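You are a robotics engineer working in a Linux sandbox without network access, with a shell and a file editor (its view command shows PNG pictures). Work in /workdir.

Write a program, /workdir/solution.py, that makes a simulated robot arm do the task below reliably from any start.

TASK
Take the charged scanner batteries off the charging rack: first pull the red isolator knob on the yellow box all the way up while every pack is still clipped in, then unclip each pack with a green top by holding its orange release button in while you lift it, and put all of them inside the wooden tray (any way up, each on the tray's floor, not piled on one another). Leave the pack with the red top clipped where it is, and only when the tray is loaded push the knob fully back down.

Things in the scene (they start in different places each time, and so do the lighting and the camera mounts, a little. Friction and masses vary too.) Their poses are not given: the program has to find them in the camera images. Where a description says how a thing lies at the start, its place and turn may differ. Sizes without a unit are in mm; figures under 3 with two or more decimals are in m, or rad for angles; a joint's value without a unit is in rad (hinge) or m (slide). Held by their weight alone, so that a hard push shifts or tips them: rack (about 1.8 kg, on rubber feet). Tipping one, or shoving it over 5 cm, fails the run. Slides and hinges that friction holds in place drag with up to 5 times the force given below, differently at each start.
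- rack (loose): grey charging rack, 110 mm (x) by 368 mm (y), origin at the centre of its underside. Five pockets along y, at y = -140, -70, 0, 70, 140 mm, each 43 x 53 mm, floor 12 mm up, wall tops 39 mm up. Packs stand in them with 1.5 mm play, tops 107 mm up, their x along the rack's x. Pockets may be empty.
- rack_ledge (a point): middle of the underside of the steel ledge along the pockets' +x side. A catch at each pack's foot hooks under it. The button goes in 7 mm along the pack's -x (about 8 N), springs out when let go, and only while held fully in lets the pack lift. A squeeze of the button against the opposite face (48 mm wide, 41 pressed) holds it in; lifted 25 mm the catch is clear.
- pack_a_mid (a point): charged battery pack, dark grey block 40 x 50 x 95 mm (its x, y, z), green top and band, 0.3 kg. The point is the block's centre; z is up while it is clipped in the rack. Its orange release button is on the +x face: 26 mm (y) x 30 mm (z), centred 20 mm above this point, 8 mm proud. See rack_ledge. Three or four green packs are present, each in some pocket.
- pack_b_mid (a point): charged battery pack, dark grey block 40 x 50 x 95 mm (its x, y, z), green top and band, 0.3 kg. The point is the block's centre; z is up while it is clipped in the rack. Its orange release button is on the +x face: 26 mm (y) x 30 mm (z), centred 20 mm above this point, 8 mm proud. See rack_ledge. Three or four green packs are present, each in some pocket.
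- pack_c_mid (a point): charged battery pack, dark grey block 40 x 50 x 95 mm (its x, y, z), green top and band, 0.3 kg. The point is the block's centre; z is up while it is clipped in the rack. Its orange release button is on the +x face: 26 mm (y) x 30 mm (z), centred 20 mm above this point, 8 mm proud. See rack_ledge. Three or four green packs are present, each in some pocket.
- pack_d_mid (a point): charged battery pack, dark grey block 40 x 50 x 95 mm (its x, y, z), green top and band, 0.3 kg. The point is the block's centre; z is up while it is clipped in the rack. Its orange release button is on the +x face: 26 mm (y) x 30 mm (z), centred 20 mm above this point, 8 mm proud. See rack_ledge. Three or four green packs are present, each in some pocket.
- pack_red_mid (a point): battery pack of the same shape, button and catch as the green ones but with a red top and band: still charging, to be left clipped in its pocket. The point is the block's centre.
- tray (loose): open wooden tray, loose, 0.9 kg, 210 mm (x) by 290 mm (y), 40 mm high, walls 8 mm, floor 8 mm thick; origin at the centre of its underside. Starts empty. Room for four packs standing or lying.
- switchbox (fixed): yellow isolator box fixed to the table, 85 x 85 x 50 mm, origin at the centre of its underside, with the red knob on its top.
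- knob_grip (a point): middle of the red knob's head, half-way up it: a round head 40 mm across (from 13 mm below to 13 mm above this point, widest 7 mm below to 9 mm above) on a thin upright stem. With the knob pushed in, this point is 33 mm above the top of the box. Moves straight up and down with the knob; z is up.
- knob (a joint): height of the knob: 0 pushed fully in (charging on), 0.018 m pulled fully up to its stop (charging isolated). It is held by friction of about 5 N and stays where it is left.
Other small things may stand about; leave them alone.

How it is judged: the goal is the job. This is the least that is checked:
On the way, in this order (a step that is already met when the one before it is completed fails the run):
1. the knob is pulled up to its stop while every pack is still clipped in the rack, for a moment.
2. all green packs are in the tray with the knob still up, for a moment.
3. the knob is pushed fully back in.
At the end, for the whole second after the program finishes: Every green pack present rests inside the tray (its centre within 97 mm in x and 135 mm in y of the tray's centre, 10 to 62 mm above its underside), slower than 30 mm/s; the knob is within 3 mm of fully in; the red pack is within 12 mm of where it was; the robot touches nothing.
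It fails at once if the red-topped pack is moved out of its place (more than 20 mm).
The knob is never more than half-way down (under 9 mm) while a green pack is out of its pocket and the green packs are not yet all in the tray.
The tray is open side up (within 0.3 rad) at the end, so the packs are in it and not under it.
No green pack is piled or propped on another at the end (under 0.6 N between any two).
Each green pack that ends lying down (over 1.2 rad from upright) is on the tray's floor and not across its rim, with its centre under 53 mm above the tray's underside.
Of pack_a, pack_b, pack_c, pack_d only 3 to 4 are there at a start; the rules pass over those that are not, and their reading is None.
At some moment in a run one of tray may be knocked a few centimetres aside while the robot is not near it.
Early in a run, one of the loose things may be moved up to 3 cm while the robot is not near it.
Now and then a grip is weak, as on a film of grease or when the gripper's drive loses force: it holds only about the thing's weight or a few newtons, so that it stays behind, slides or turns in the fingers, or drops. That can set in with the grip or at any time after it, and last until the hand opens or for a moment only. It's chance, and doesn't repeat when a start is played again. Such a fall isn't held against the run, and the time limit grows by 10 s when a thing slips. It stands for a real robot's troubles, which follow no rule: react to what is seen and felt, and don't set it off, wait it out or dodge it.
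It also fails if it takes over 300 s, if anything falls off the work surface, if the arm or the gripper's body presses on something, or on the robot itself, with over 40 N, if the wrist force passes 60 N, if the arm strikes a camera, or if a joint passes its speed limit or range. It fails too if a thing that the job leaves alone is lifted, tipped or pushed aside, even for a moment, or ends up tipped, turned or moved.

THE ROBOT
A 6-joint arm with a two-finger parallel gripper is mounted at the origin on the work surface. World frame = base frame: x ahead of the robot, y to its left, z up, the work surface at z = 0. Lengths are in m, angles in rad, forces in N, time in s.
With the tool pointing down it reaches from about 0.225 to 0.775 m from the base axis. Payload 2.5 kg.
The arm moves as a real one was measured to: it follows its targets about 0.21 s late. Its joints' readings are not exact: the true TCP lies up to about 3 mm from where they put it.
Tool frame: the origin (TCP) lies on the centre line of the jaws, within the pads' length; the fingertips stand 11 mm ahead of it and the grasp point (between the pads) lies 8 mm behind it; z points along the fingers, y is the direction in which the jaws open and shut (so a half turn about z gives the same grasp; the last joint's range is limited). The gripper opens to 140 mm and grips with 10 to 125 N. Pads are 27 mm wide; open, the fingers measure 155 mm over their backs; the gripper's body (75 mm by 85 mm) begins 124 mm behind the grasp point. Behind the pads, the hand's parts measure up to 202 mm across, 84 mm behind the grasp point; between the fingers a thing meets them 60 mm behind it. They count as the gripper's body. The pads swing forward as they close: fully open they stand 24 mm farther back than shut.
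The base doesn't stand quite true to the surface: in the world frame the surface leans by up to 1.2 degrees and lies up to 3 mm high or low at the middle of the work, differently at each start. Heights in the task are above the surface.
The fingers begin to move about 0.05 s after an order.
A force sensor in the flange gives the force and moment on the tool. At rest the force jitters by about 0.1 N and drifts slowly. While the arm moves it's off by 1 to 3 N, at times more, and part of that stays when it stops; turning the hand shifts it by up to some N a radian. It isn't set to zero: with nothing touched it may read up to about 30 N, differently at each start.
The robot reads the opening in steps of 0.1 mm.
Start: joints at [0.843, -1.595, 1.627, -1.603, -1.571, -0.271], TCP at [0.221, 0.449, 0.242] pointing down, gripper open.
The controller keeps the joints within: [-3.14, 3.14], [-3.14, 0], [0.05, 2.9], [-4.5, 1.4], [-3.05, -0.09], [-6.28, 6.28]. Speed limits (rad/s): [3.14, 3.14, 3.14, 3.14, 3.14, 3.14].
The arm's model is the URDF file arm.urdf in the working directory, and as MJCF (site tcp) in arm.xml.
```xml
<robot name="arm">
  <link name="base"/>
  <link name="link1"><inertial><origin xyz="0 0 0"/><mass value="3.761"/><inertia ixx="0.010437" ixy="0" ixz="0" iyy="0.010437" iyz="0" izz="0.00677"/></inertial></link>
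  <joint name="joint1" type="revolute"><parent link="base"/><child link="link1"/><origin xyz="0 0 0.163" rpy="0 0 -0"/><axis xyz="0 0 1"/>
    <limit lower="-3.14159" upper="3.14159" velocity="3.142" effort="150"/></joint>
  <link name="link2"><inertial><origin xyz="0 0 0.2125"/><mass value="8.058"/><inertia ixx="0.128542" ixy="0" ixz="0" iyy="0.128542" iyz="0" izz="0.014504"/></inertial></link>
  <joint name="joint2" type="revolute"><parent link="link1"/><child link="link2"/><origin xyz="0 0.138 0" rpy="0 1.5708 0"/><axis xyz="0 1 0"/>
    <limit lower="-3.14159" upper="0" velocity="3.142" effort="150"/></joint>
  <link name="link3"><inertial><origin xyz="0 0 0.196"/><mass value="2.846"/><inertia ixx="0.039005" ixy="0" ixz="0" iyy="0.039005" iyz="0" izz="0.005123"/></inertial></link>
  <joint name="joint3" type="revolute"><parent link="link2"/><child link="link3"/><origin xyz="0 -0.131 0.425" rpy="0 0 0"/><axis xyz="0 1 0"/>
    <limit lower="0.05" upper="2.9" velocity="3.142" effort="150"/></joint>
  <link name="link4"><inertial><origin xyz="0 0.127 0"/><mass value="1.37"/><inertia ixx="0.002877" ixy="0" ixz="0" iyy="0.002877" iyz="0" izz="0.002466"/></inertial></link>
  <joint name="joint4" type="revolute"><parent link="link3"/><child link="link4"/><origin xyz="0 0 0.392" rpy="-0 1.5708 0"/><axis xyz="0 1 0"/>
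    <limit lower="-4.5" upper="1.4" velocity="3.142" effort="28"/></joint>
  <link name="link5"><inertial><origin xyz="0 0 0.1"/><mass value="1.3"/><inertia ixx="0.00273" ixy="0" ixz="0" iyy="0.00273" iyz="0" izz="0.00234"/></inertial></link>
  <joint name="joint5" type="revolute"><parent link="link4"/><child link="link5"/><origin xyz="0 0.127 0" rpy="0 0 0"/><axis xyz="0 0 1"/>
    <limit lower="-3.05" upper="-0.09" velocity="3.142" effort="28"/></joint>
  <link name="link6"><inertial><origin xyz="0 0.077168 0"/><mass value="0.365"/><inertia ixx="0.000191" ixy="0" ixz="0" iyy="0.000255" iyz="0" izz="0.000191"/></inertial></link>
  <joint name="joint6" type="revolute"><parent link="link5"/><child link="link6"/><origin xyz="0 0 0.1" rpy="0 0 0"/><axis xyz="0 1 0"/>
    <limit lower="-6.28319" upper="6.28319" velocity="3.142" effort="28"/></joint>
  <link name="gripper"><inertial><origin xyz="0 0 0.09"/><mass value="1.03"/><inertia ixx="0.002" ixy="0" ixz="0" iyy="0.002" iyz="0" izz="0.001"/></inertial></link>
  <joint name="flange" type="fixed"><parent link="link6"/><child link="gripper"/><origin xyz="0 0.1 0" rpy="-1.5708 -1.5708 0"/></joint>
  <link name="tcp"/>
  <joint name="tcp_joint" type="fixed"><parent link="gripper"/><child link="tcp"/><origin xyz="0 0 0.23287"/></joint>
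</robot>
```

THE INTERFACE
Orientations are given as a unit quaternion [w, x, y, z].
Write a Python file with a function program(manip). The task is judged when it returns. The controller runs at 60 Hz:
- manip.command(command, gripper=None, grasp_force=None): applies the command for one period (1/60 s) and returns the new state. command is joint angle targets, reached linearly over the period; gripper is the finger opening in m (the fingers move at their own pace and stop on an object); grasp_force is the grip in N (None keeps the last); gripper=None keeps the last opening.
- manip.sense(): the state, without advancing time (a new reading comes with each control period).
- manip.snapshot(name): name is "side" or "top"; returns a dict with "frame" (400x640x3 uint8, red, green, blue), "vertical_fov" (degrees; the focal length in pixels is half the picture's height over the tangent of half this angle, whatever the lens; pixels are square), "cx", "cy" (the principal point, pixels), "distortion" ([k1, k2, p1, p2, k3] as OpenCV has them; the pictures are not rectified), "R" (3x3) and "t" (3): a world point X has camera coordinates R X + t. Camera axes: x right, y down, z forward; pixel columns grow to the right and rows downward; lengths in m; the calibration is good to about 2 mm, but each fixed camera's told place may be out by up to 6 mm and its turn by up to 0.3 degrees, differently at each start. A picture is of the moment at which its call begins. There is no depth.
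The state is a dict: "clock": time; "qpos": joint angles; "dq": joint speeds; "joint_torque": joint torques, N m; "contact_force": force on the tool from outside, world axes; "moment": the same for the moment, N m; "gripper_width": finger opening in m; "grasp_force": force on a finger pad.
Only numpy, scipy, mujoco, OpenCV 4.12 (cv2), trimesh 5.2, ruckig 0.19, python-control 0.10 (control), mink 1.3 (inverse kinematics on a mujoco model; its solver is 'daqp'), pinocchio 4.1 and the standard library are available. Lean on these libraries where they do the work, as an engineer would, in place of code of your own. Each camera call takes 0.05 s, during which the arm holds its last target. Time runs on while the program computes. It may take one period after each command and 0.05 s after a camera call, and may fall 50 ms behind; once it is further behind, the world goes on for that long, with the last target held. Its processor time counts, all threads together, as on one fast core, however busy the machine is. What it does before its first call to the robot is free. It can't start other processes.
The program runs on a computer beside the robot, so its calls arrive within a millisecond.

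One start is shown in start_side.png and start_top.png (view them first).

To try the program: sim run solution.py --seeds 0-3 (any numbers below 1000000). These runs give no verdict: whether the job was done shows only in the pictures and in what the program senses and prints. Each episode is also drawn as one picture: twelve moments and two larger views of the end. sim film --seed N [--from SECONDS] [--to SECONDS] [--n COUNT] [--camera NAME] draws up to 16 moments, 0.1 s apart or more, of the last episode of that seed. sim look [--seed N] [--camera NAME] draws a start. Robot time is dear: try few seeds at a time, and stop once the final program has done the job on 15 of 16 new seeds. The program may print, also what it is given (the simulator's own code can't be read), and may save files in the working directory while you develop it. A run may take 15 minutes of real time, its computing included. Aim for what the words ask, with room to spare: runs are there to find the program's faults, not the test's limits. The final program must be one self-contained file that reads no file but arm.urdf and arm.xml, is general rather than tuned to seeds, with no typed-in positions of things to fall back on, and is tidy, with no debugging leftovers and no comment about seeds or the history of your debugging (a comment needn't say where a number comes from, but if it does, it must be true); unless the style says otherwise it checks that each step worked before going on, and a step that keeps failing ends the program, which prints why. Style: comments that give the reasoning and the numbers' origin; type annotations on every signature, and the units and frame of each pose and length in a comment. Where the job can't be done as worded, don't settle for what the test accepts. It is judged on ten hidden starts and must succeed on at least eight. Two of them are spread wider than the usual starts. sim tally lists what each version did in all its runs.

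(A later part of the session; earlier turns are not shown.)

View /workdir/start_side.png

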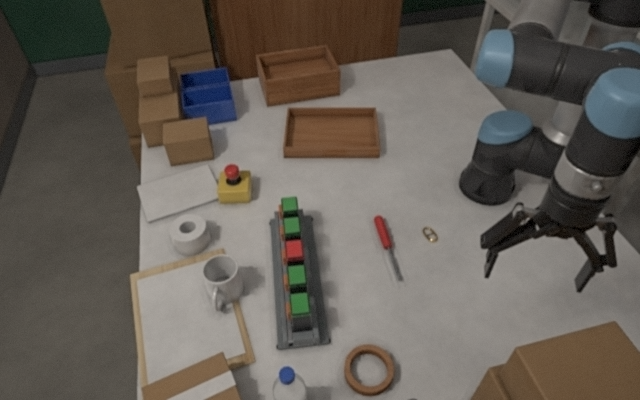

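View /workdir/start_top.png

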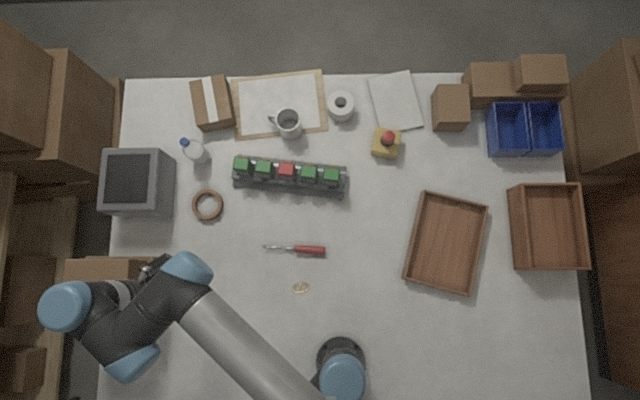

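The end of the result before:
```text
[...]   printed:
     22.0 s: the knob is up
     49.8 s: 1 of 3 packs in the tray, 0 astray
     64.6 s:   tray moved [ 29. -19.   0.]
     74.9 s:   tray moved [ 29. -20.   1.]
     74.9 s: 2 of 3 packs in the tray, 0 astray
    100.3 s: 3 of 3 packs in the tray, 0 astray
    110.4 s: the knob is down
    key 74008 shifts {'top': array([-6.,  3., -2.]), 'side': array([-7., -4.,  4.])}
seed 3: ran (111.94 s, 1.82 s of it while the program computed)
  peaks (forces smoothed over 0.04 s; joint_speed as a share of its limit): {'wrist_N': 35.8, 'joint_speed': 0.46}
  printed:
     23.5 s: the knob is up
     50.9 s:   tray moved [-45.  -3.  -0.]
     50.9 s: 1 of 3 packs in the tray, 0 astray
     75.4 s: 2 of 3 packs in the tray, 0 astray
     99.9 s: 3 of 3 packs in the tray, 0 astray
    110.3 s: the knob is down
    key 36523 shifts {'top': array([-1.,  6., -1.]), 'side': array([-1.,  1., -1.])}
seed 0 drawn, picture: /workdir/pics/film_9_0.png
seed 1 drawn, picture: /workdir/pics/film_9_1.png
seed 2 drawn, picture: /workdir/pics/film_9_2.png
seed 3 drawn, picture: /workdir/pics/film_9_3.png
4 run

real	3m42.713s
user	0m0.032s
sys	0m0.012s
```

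```bash
cd /workdir; cat > ov.py <<'E'
import pickle,sys,time
exec(open('solution.py').read())
def load(r):
    V={k:View([s],sh) for k,(s,sh) in r['v'].items()};B={k:View([s],sh) for k,(s,sh) in r['b'].items()}
    return V,B,Rack(Box(*r['rack'][:2],PACK_HALF),r['rack'][2]),Box(*r['tray'],TRAY_HALF)
def draw(r,V,P,tray,focus=None):
    o=[]
    for k,v in V.items():
        S=3 if focus is None else 5
        im=cv2.resize(r['v'][k][0]['frame'][...,::-1],None,fx=S,fy=S,interpolation=cv2.INTER_CUBIC);im=cv2.convertScaleAbs(im,alpha=1.3)
        for b in P+[tray]:
            c=((np.c_[v.project(b.lattice())]+.5)*S).astype(int)
            for i in range(8):
                for m in(1,2,4):
                    if not i&m: cv2.line(im,tuple(map(int,c[i])),tuple(map(int,c[i|m])),(0,255,255) if i&1 else (255,255,0),1)
        u=np.c_[v.project((tray.mid*.7+np.array([.13,.05,0]) if focus is None else focus)[None])][0]*S
        o.append(cv2.getRectSubPix(im,(490,360) if focus is None else (325,325),tuple(map(float,u))))
    return np.hstack(o)
if __name__=='__main__':
    T=[];mode=sys.argv[1]
    for f in sys.argv[2:]:
        L,R=pickle.load(open(f,'rb'))
        for i,r in enumerate(R):
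            V,B,rack,tray=load(r)
            if 'new' in mode:
                try:P=find_loose_packs(V,B,rack,r['table'],r['n'])
                except StepFailed as e: print(f,i,e);P=[]
            else:P=[Box(*p,PACK_HALF) for p in r.get('p',[])]
            st=[is_stowed(p,[q for q in P if q is not p],tray) for p in P]
            odd=[p for p,s in zip(P,st) if not s or p.rot[2,2]<.97]
            if 'odd' not in mode or odd: print(f,i,[((tray.local(p.mid)*1000).round().tolist(),p.rot[2].round(2).tolist(),s) for p,s in zip(P,st) if 'odd' not in mode or any(p is o for o in odd)])
            for fo in ([p.mid for p in odd] if 'odd' in mode else [None]):
                T.append(draw(r,V,P,tray,fo));cv2.putText(T[-1],f'{f[5:-4]} {i}',(5,20),0,.6,(0,0,255),2)
    if T:
        n=3 if 'odd' in mode else 2
        while len(T)%n:T.append(T[0]*0)
        cv2.imwrite('z1.png',np.vstack([np.hstack(T[i:i+n]) for i in range(0,len(T),n)]))
E
python3 ov.py old data/r0_33866.pkl data/r0_54927.pkl
```

View /workdir/z1.png

View /workdir/pics/film_9_0.png

```text
data/r0_33866.pkl 0 [([95.0, 338.0, 38.0], [0.29, -0.85, 0.44], False)]
data/r0_33866.pkl 1 [([-49.0, -62.0, 43.0], [0.0, -0.13, 0.99], True)]
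data/r0_33866.pkl 2 [([-49.0, -62.0, 44.0], [0.01, -0.14, 0.99], True)]
data/r0_33866.pkl 3 [([-49.0, -63.0, 42.0], [0.0, -0.13, 0.99], True), ([100.0, 342.0, 35.0], [-0.18, 0.85, 0.49], False)]
data/r0_33866.pkl 4 [([-49.0, -63.0, 42.0], [0.0, -0.14, 0.99], True), ([122.0, 342.0, 4.0], [-0.18, 0.98, -0.03], False)]
data/r0_33866.pkl 5 [([-49.0, -63.0, 42.0], [0.0, -0.12, 0.99], True), ([121.0, 343.0, 4.0], [-0.18, 0.98, -0.03], False)]
data/r0_54927.pkl 0 [([-128.0, -523.0, 18.0], [-1.0, 0.0, -0.0], False)]
data/r0_54927.pkl 1 [([-127.0, -525.0, 20.0], [-1.0, -0.0, 0.0], False)]
data/r0_54927.pkl 2 [([-128.0, -523.0, 18.0], [-1.0, 0.0, 0.0], False)]
data/r0_54927.pkl 3 [([-127.0, -525.0, 21.0], [-1.0, 0.0, -0.0], False)]
data/r0_54927.pkl 4 [([-125.0, -527.0, 18.0], [-1.0, 0.0, 0.0], False)]
```

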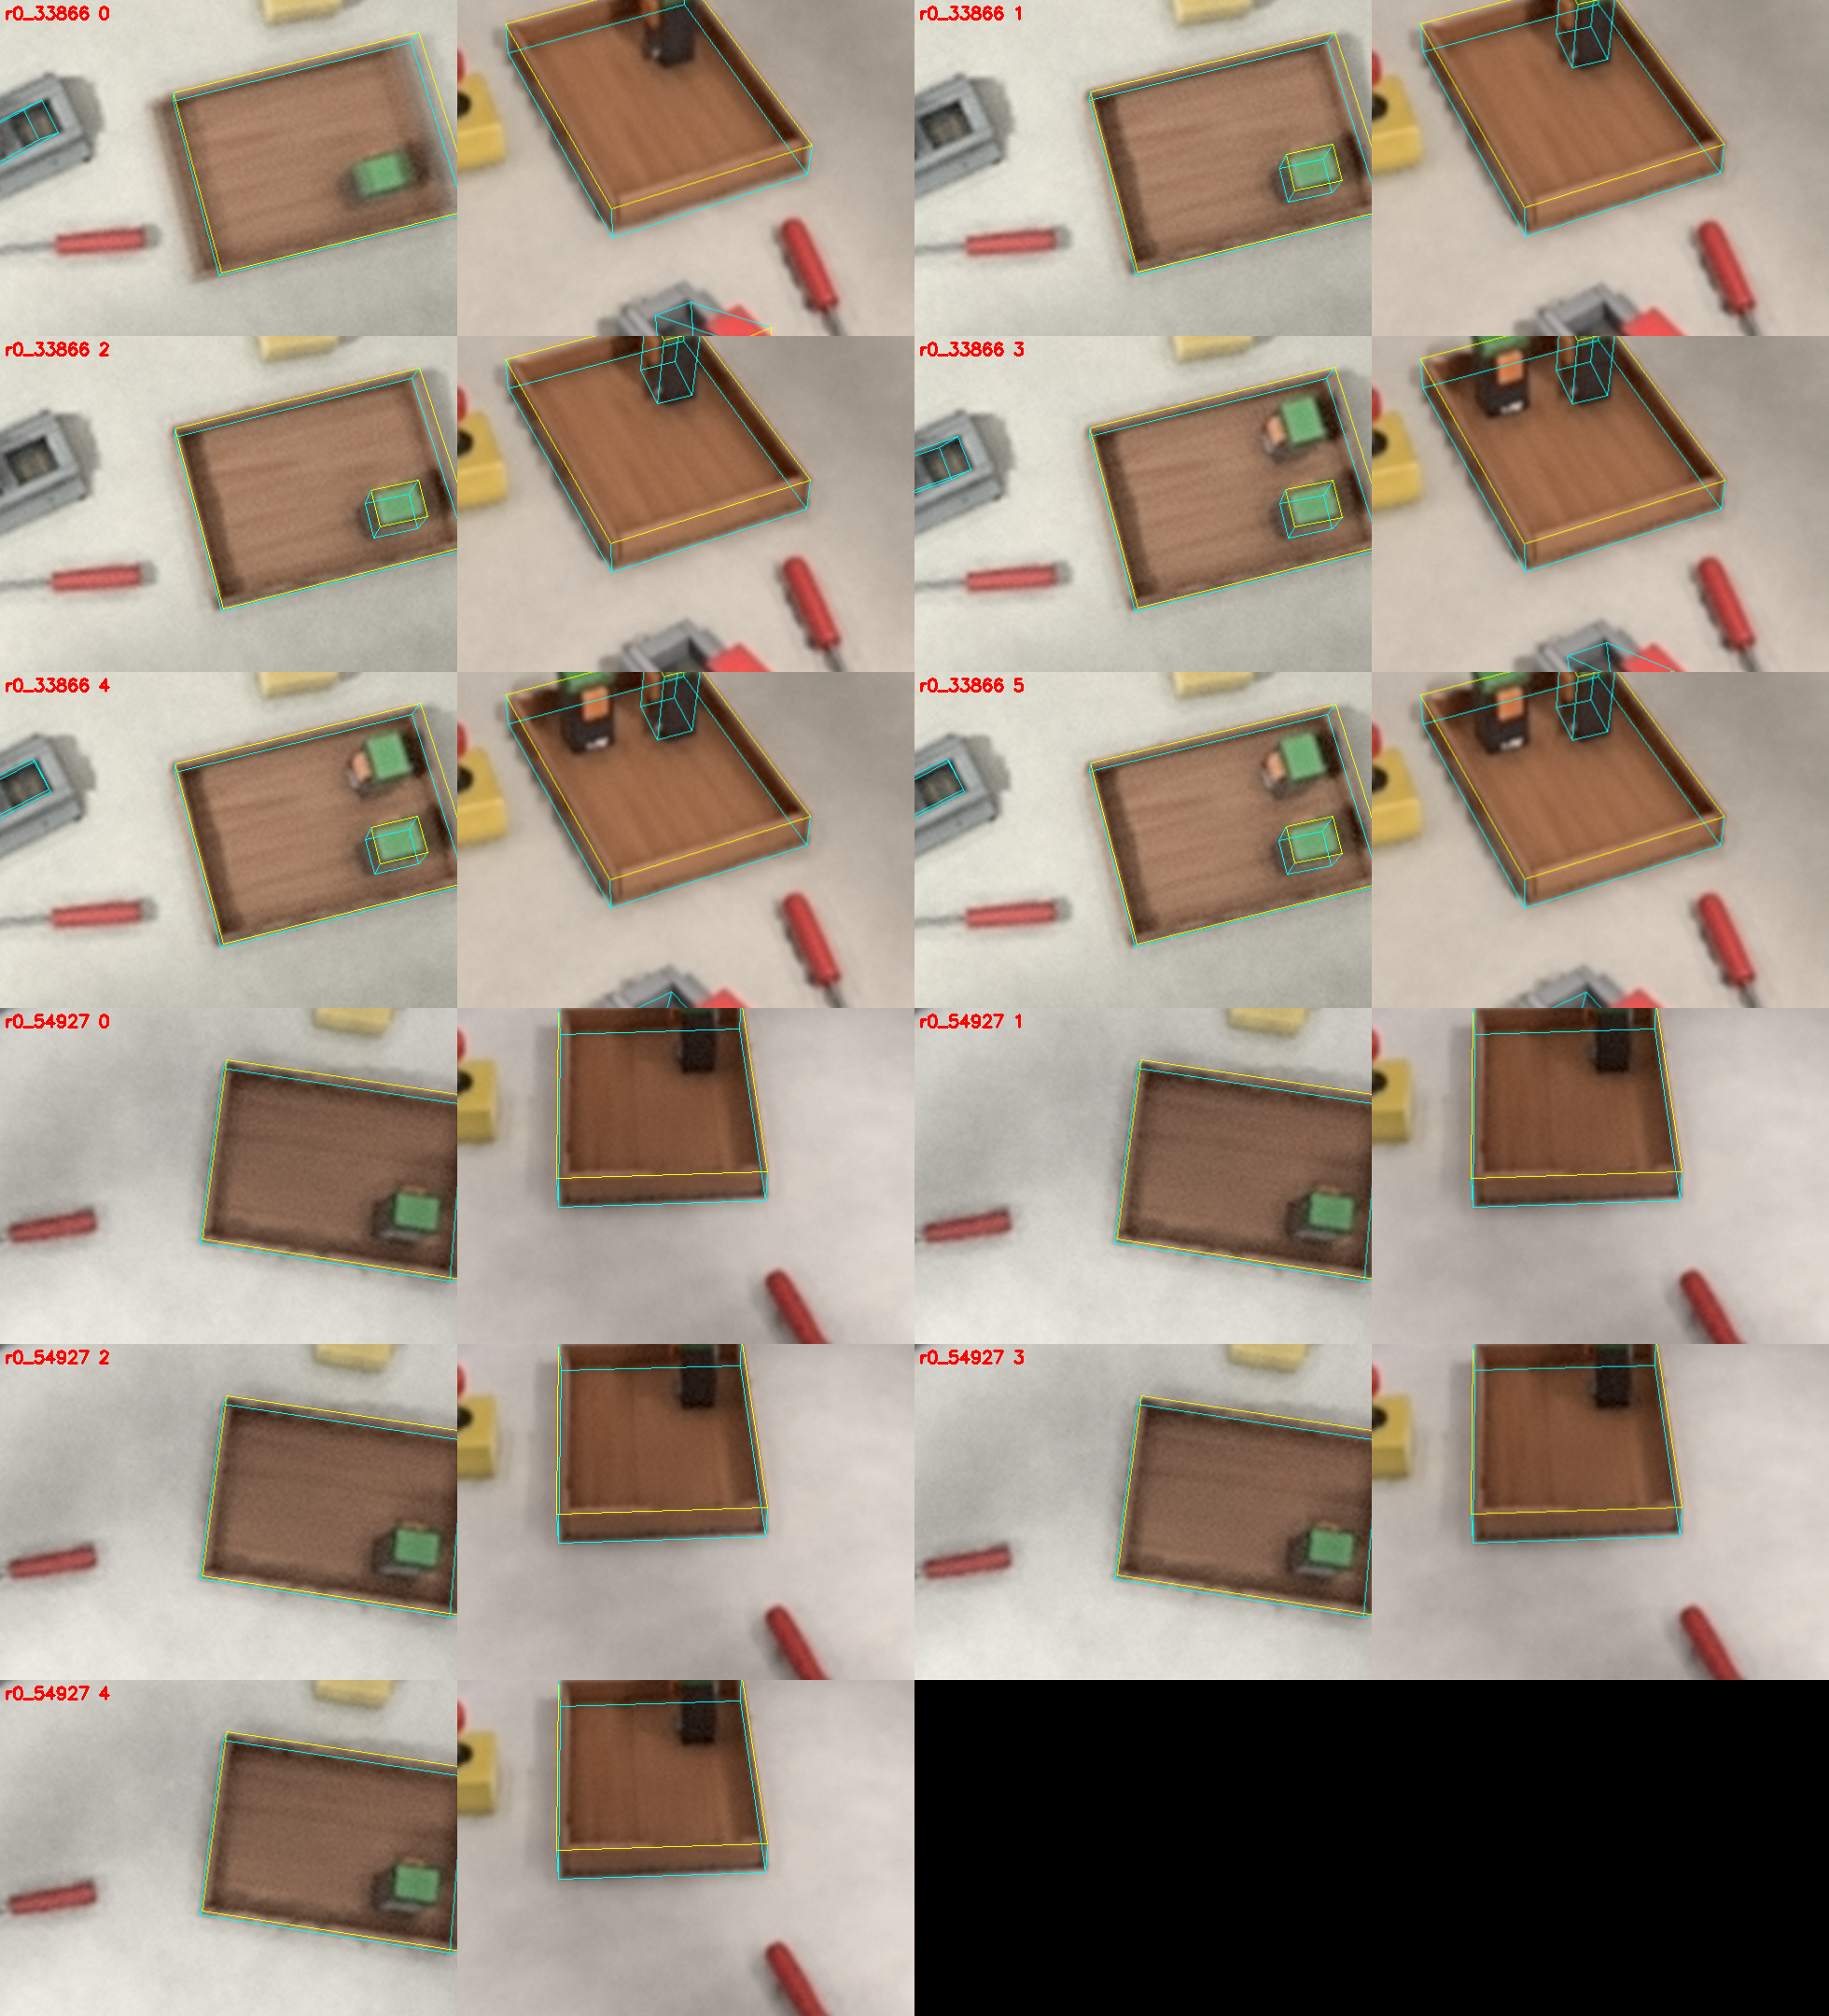

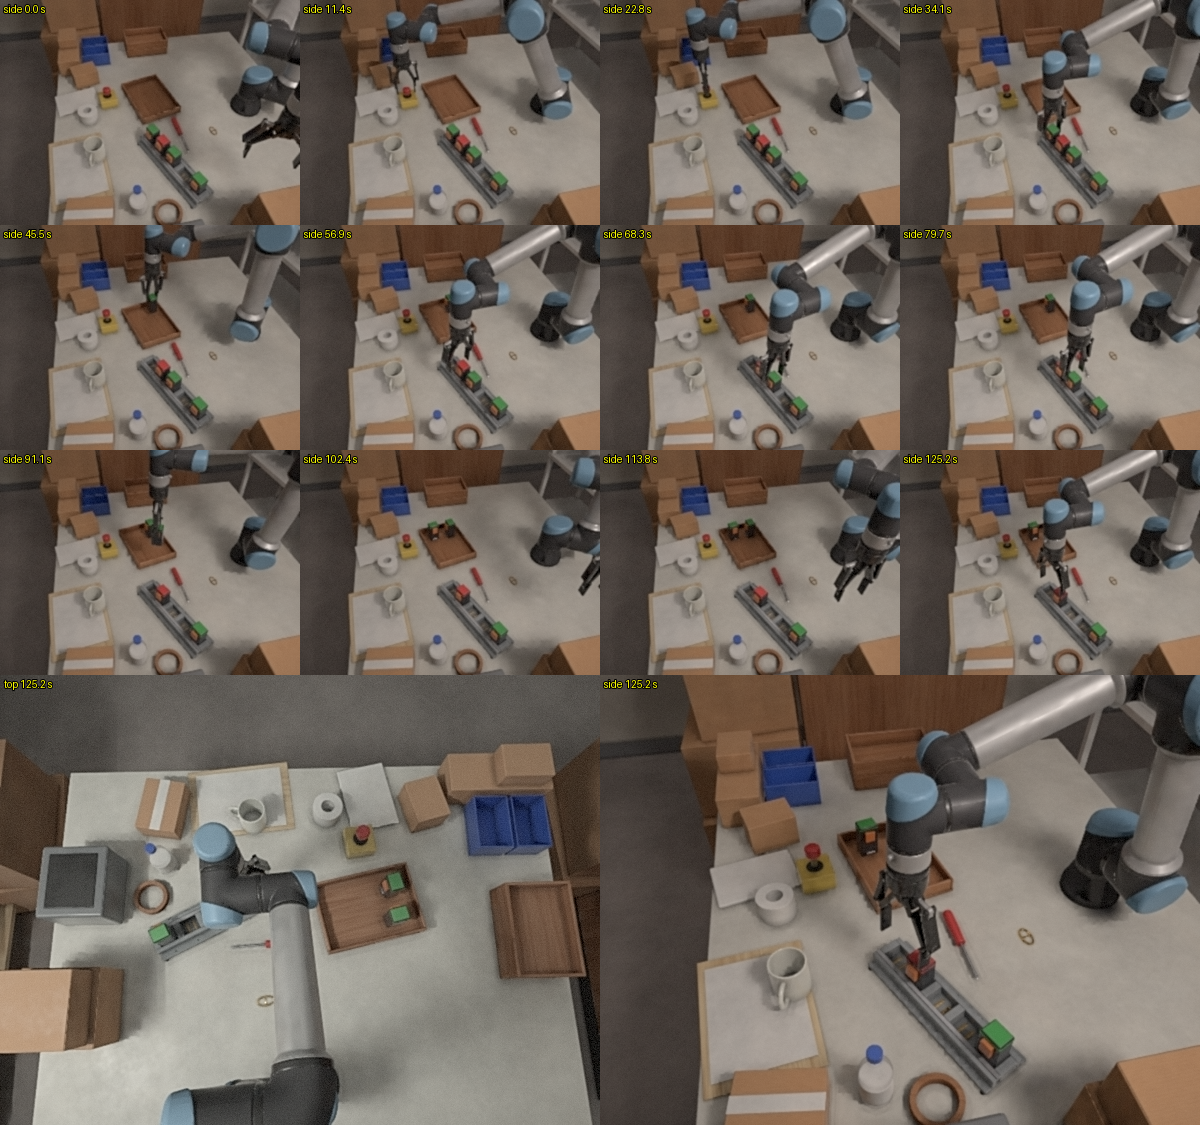

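```bash
cd /workdir; cat > lg.py <<'E'
import pickle,sys,numpy as np,matplotlib.pyplot as P
A=sys.argv[1:];n=len(A)//3
f,a=P.subplots(4,n,figsize=(16,8),sharex='col',squeeze=False)
for i in range(n):
    L,_=pickle.load(open(f'data/{A[3*i]}.pkl','rb'));L=L[(L[:,0]>float(A[3*i+1]))&(L[:,0]<float(A[3*i+2]))];t=L[:,0]
    a[0,i].plot(t,L[:,3]);a[1,i].plot(t,L[:,4:7]);a[2,i].plot(t,L[:,8]);a[3,i].plot(t,L[:,9])
for x in a.flat:x.grid()
P.tight_layout();P.savefig('p.png')
E
python3 lg.py r0_33866 68 77 r0_33866 80 99
cat > t3.py <<'E'
from ov import *
o=[]
for f,i in(('r0_33866',3),('r0_54927',1)):
    r=pickle.load(open(f'data/{f}.pkl','rb'))[1][i];V,B,rack,tray=load(r);find_loose_packs(V,B,rack,0,0)
    for k,v in V.items():
        o.append(np.hstack([np.clip(128+300*(v.image-B[k].image)[...,::-1],0,255),np.dstack([v.maps[c] for c in('dark','green','orange')])*127+128]))
cv2.imwrite('z1.png',np.vstack(o).astype('uint8'))
E
python3 t3.py
```

View /workdir/z1.png

View /workdir/p.png

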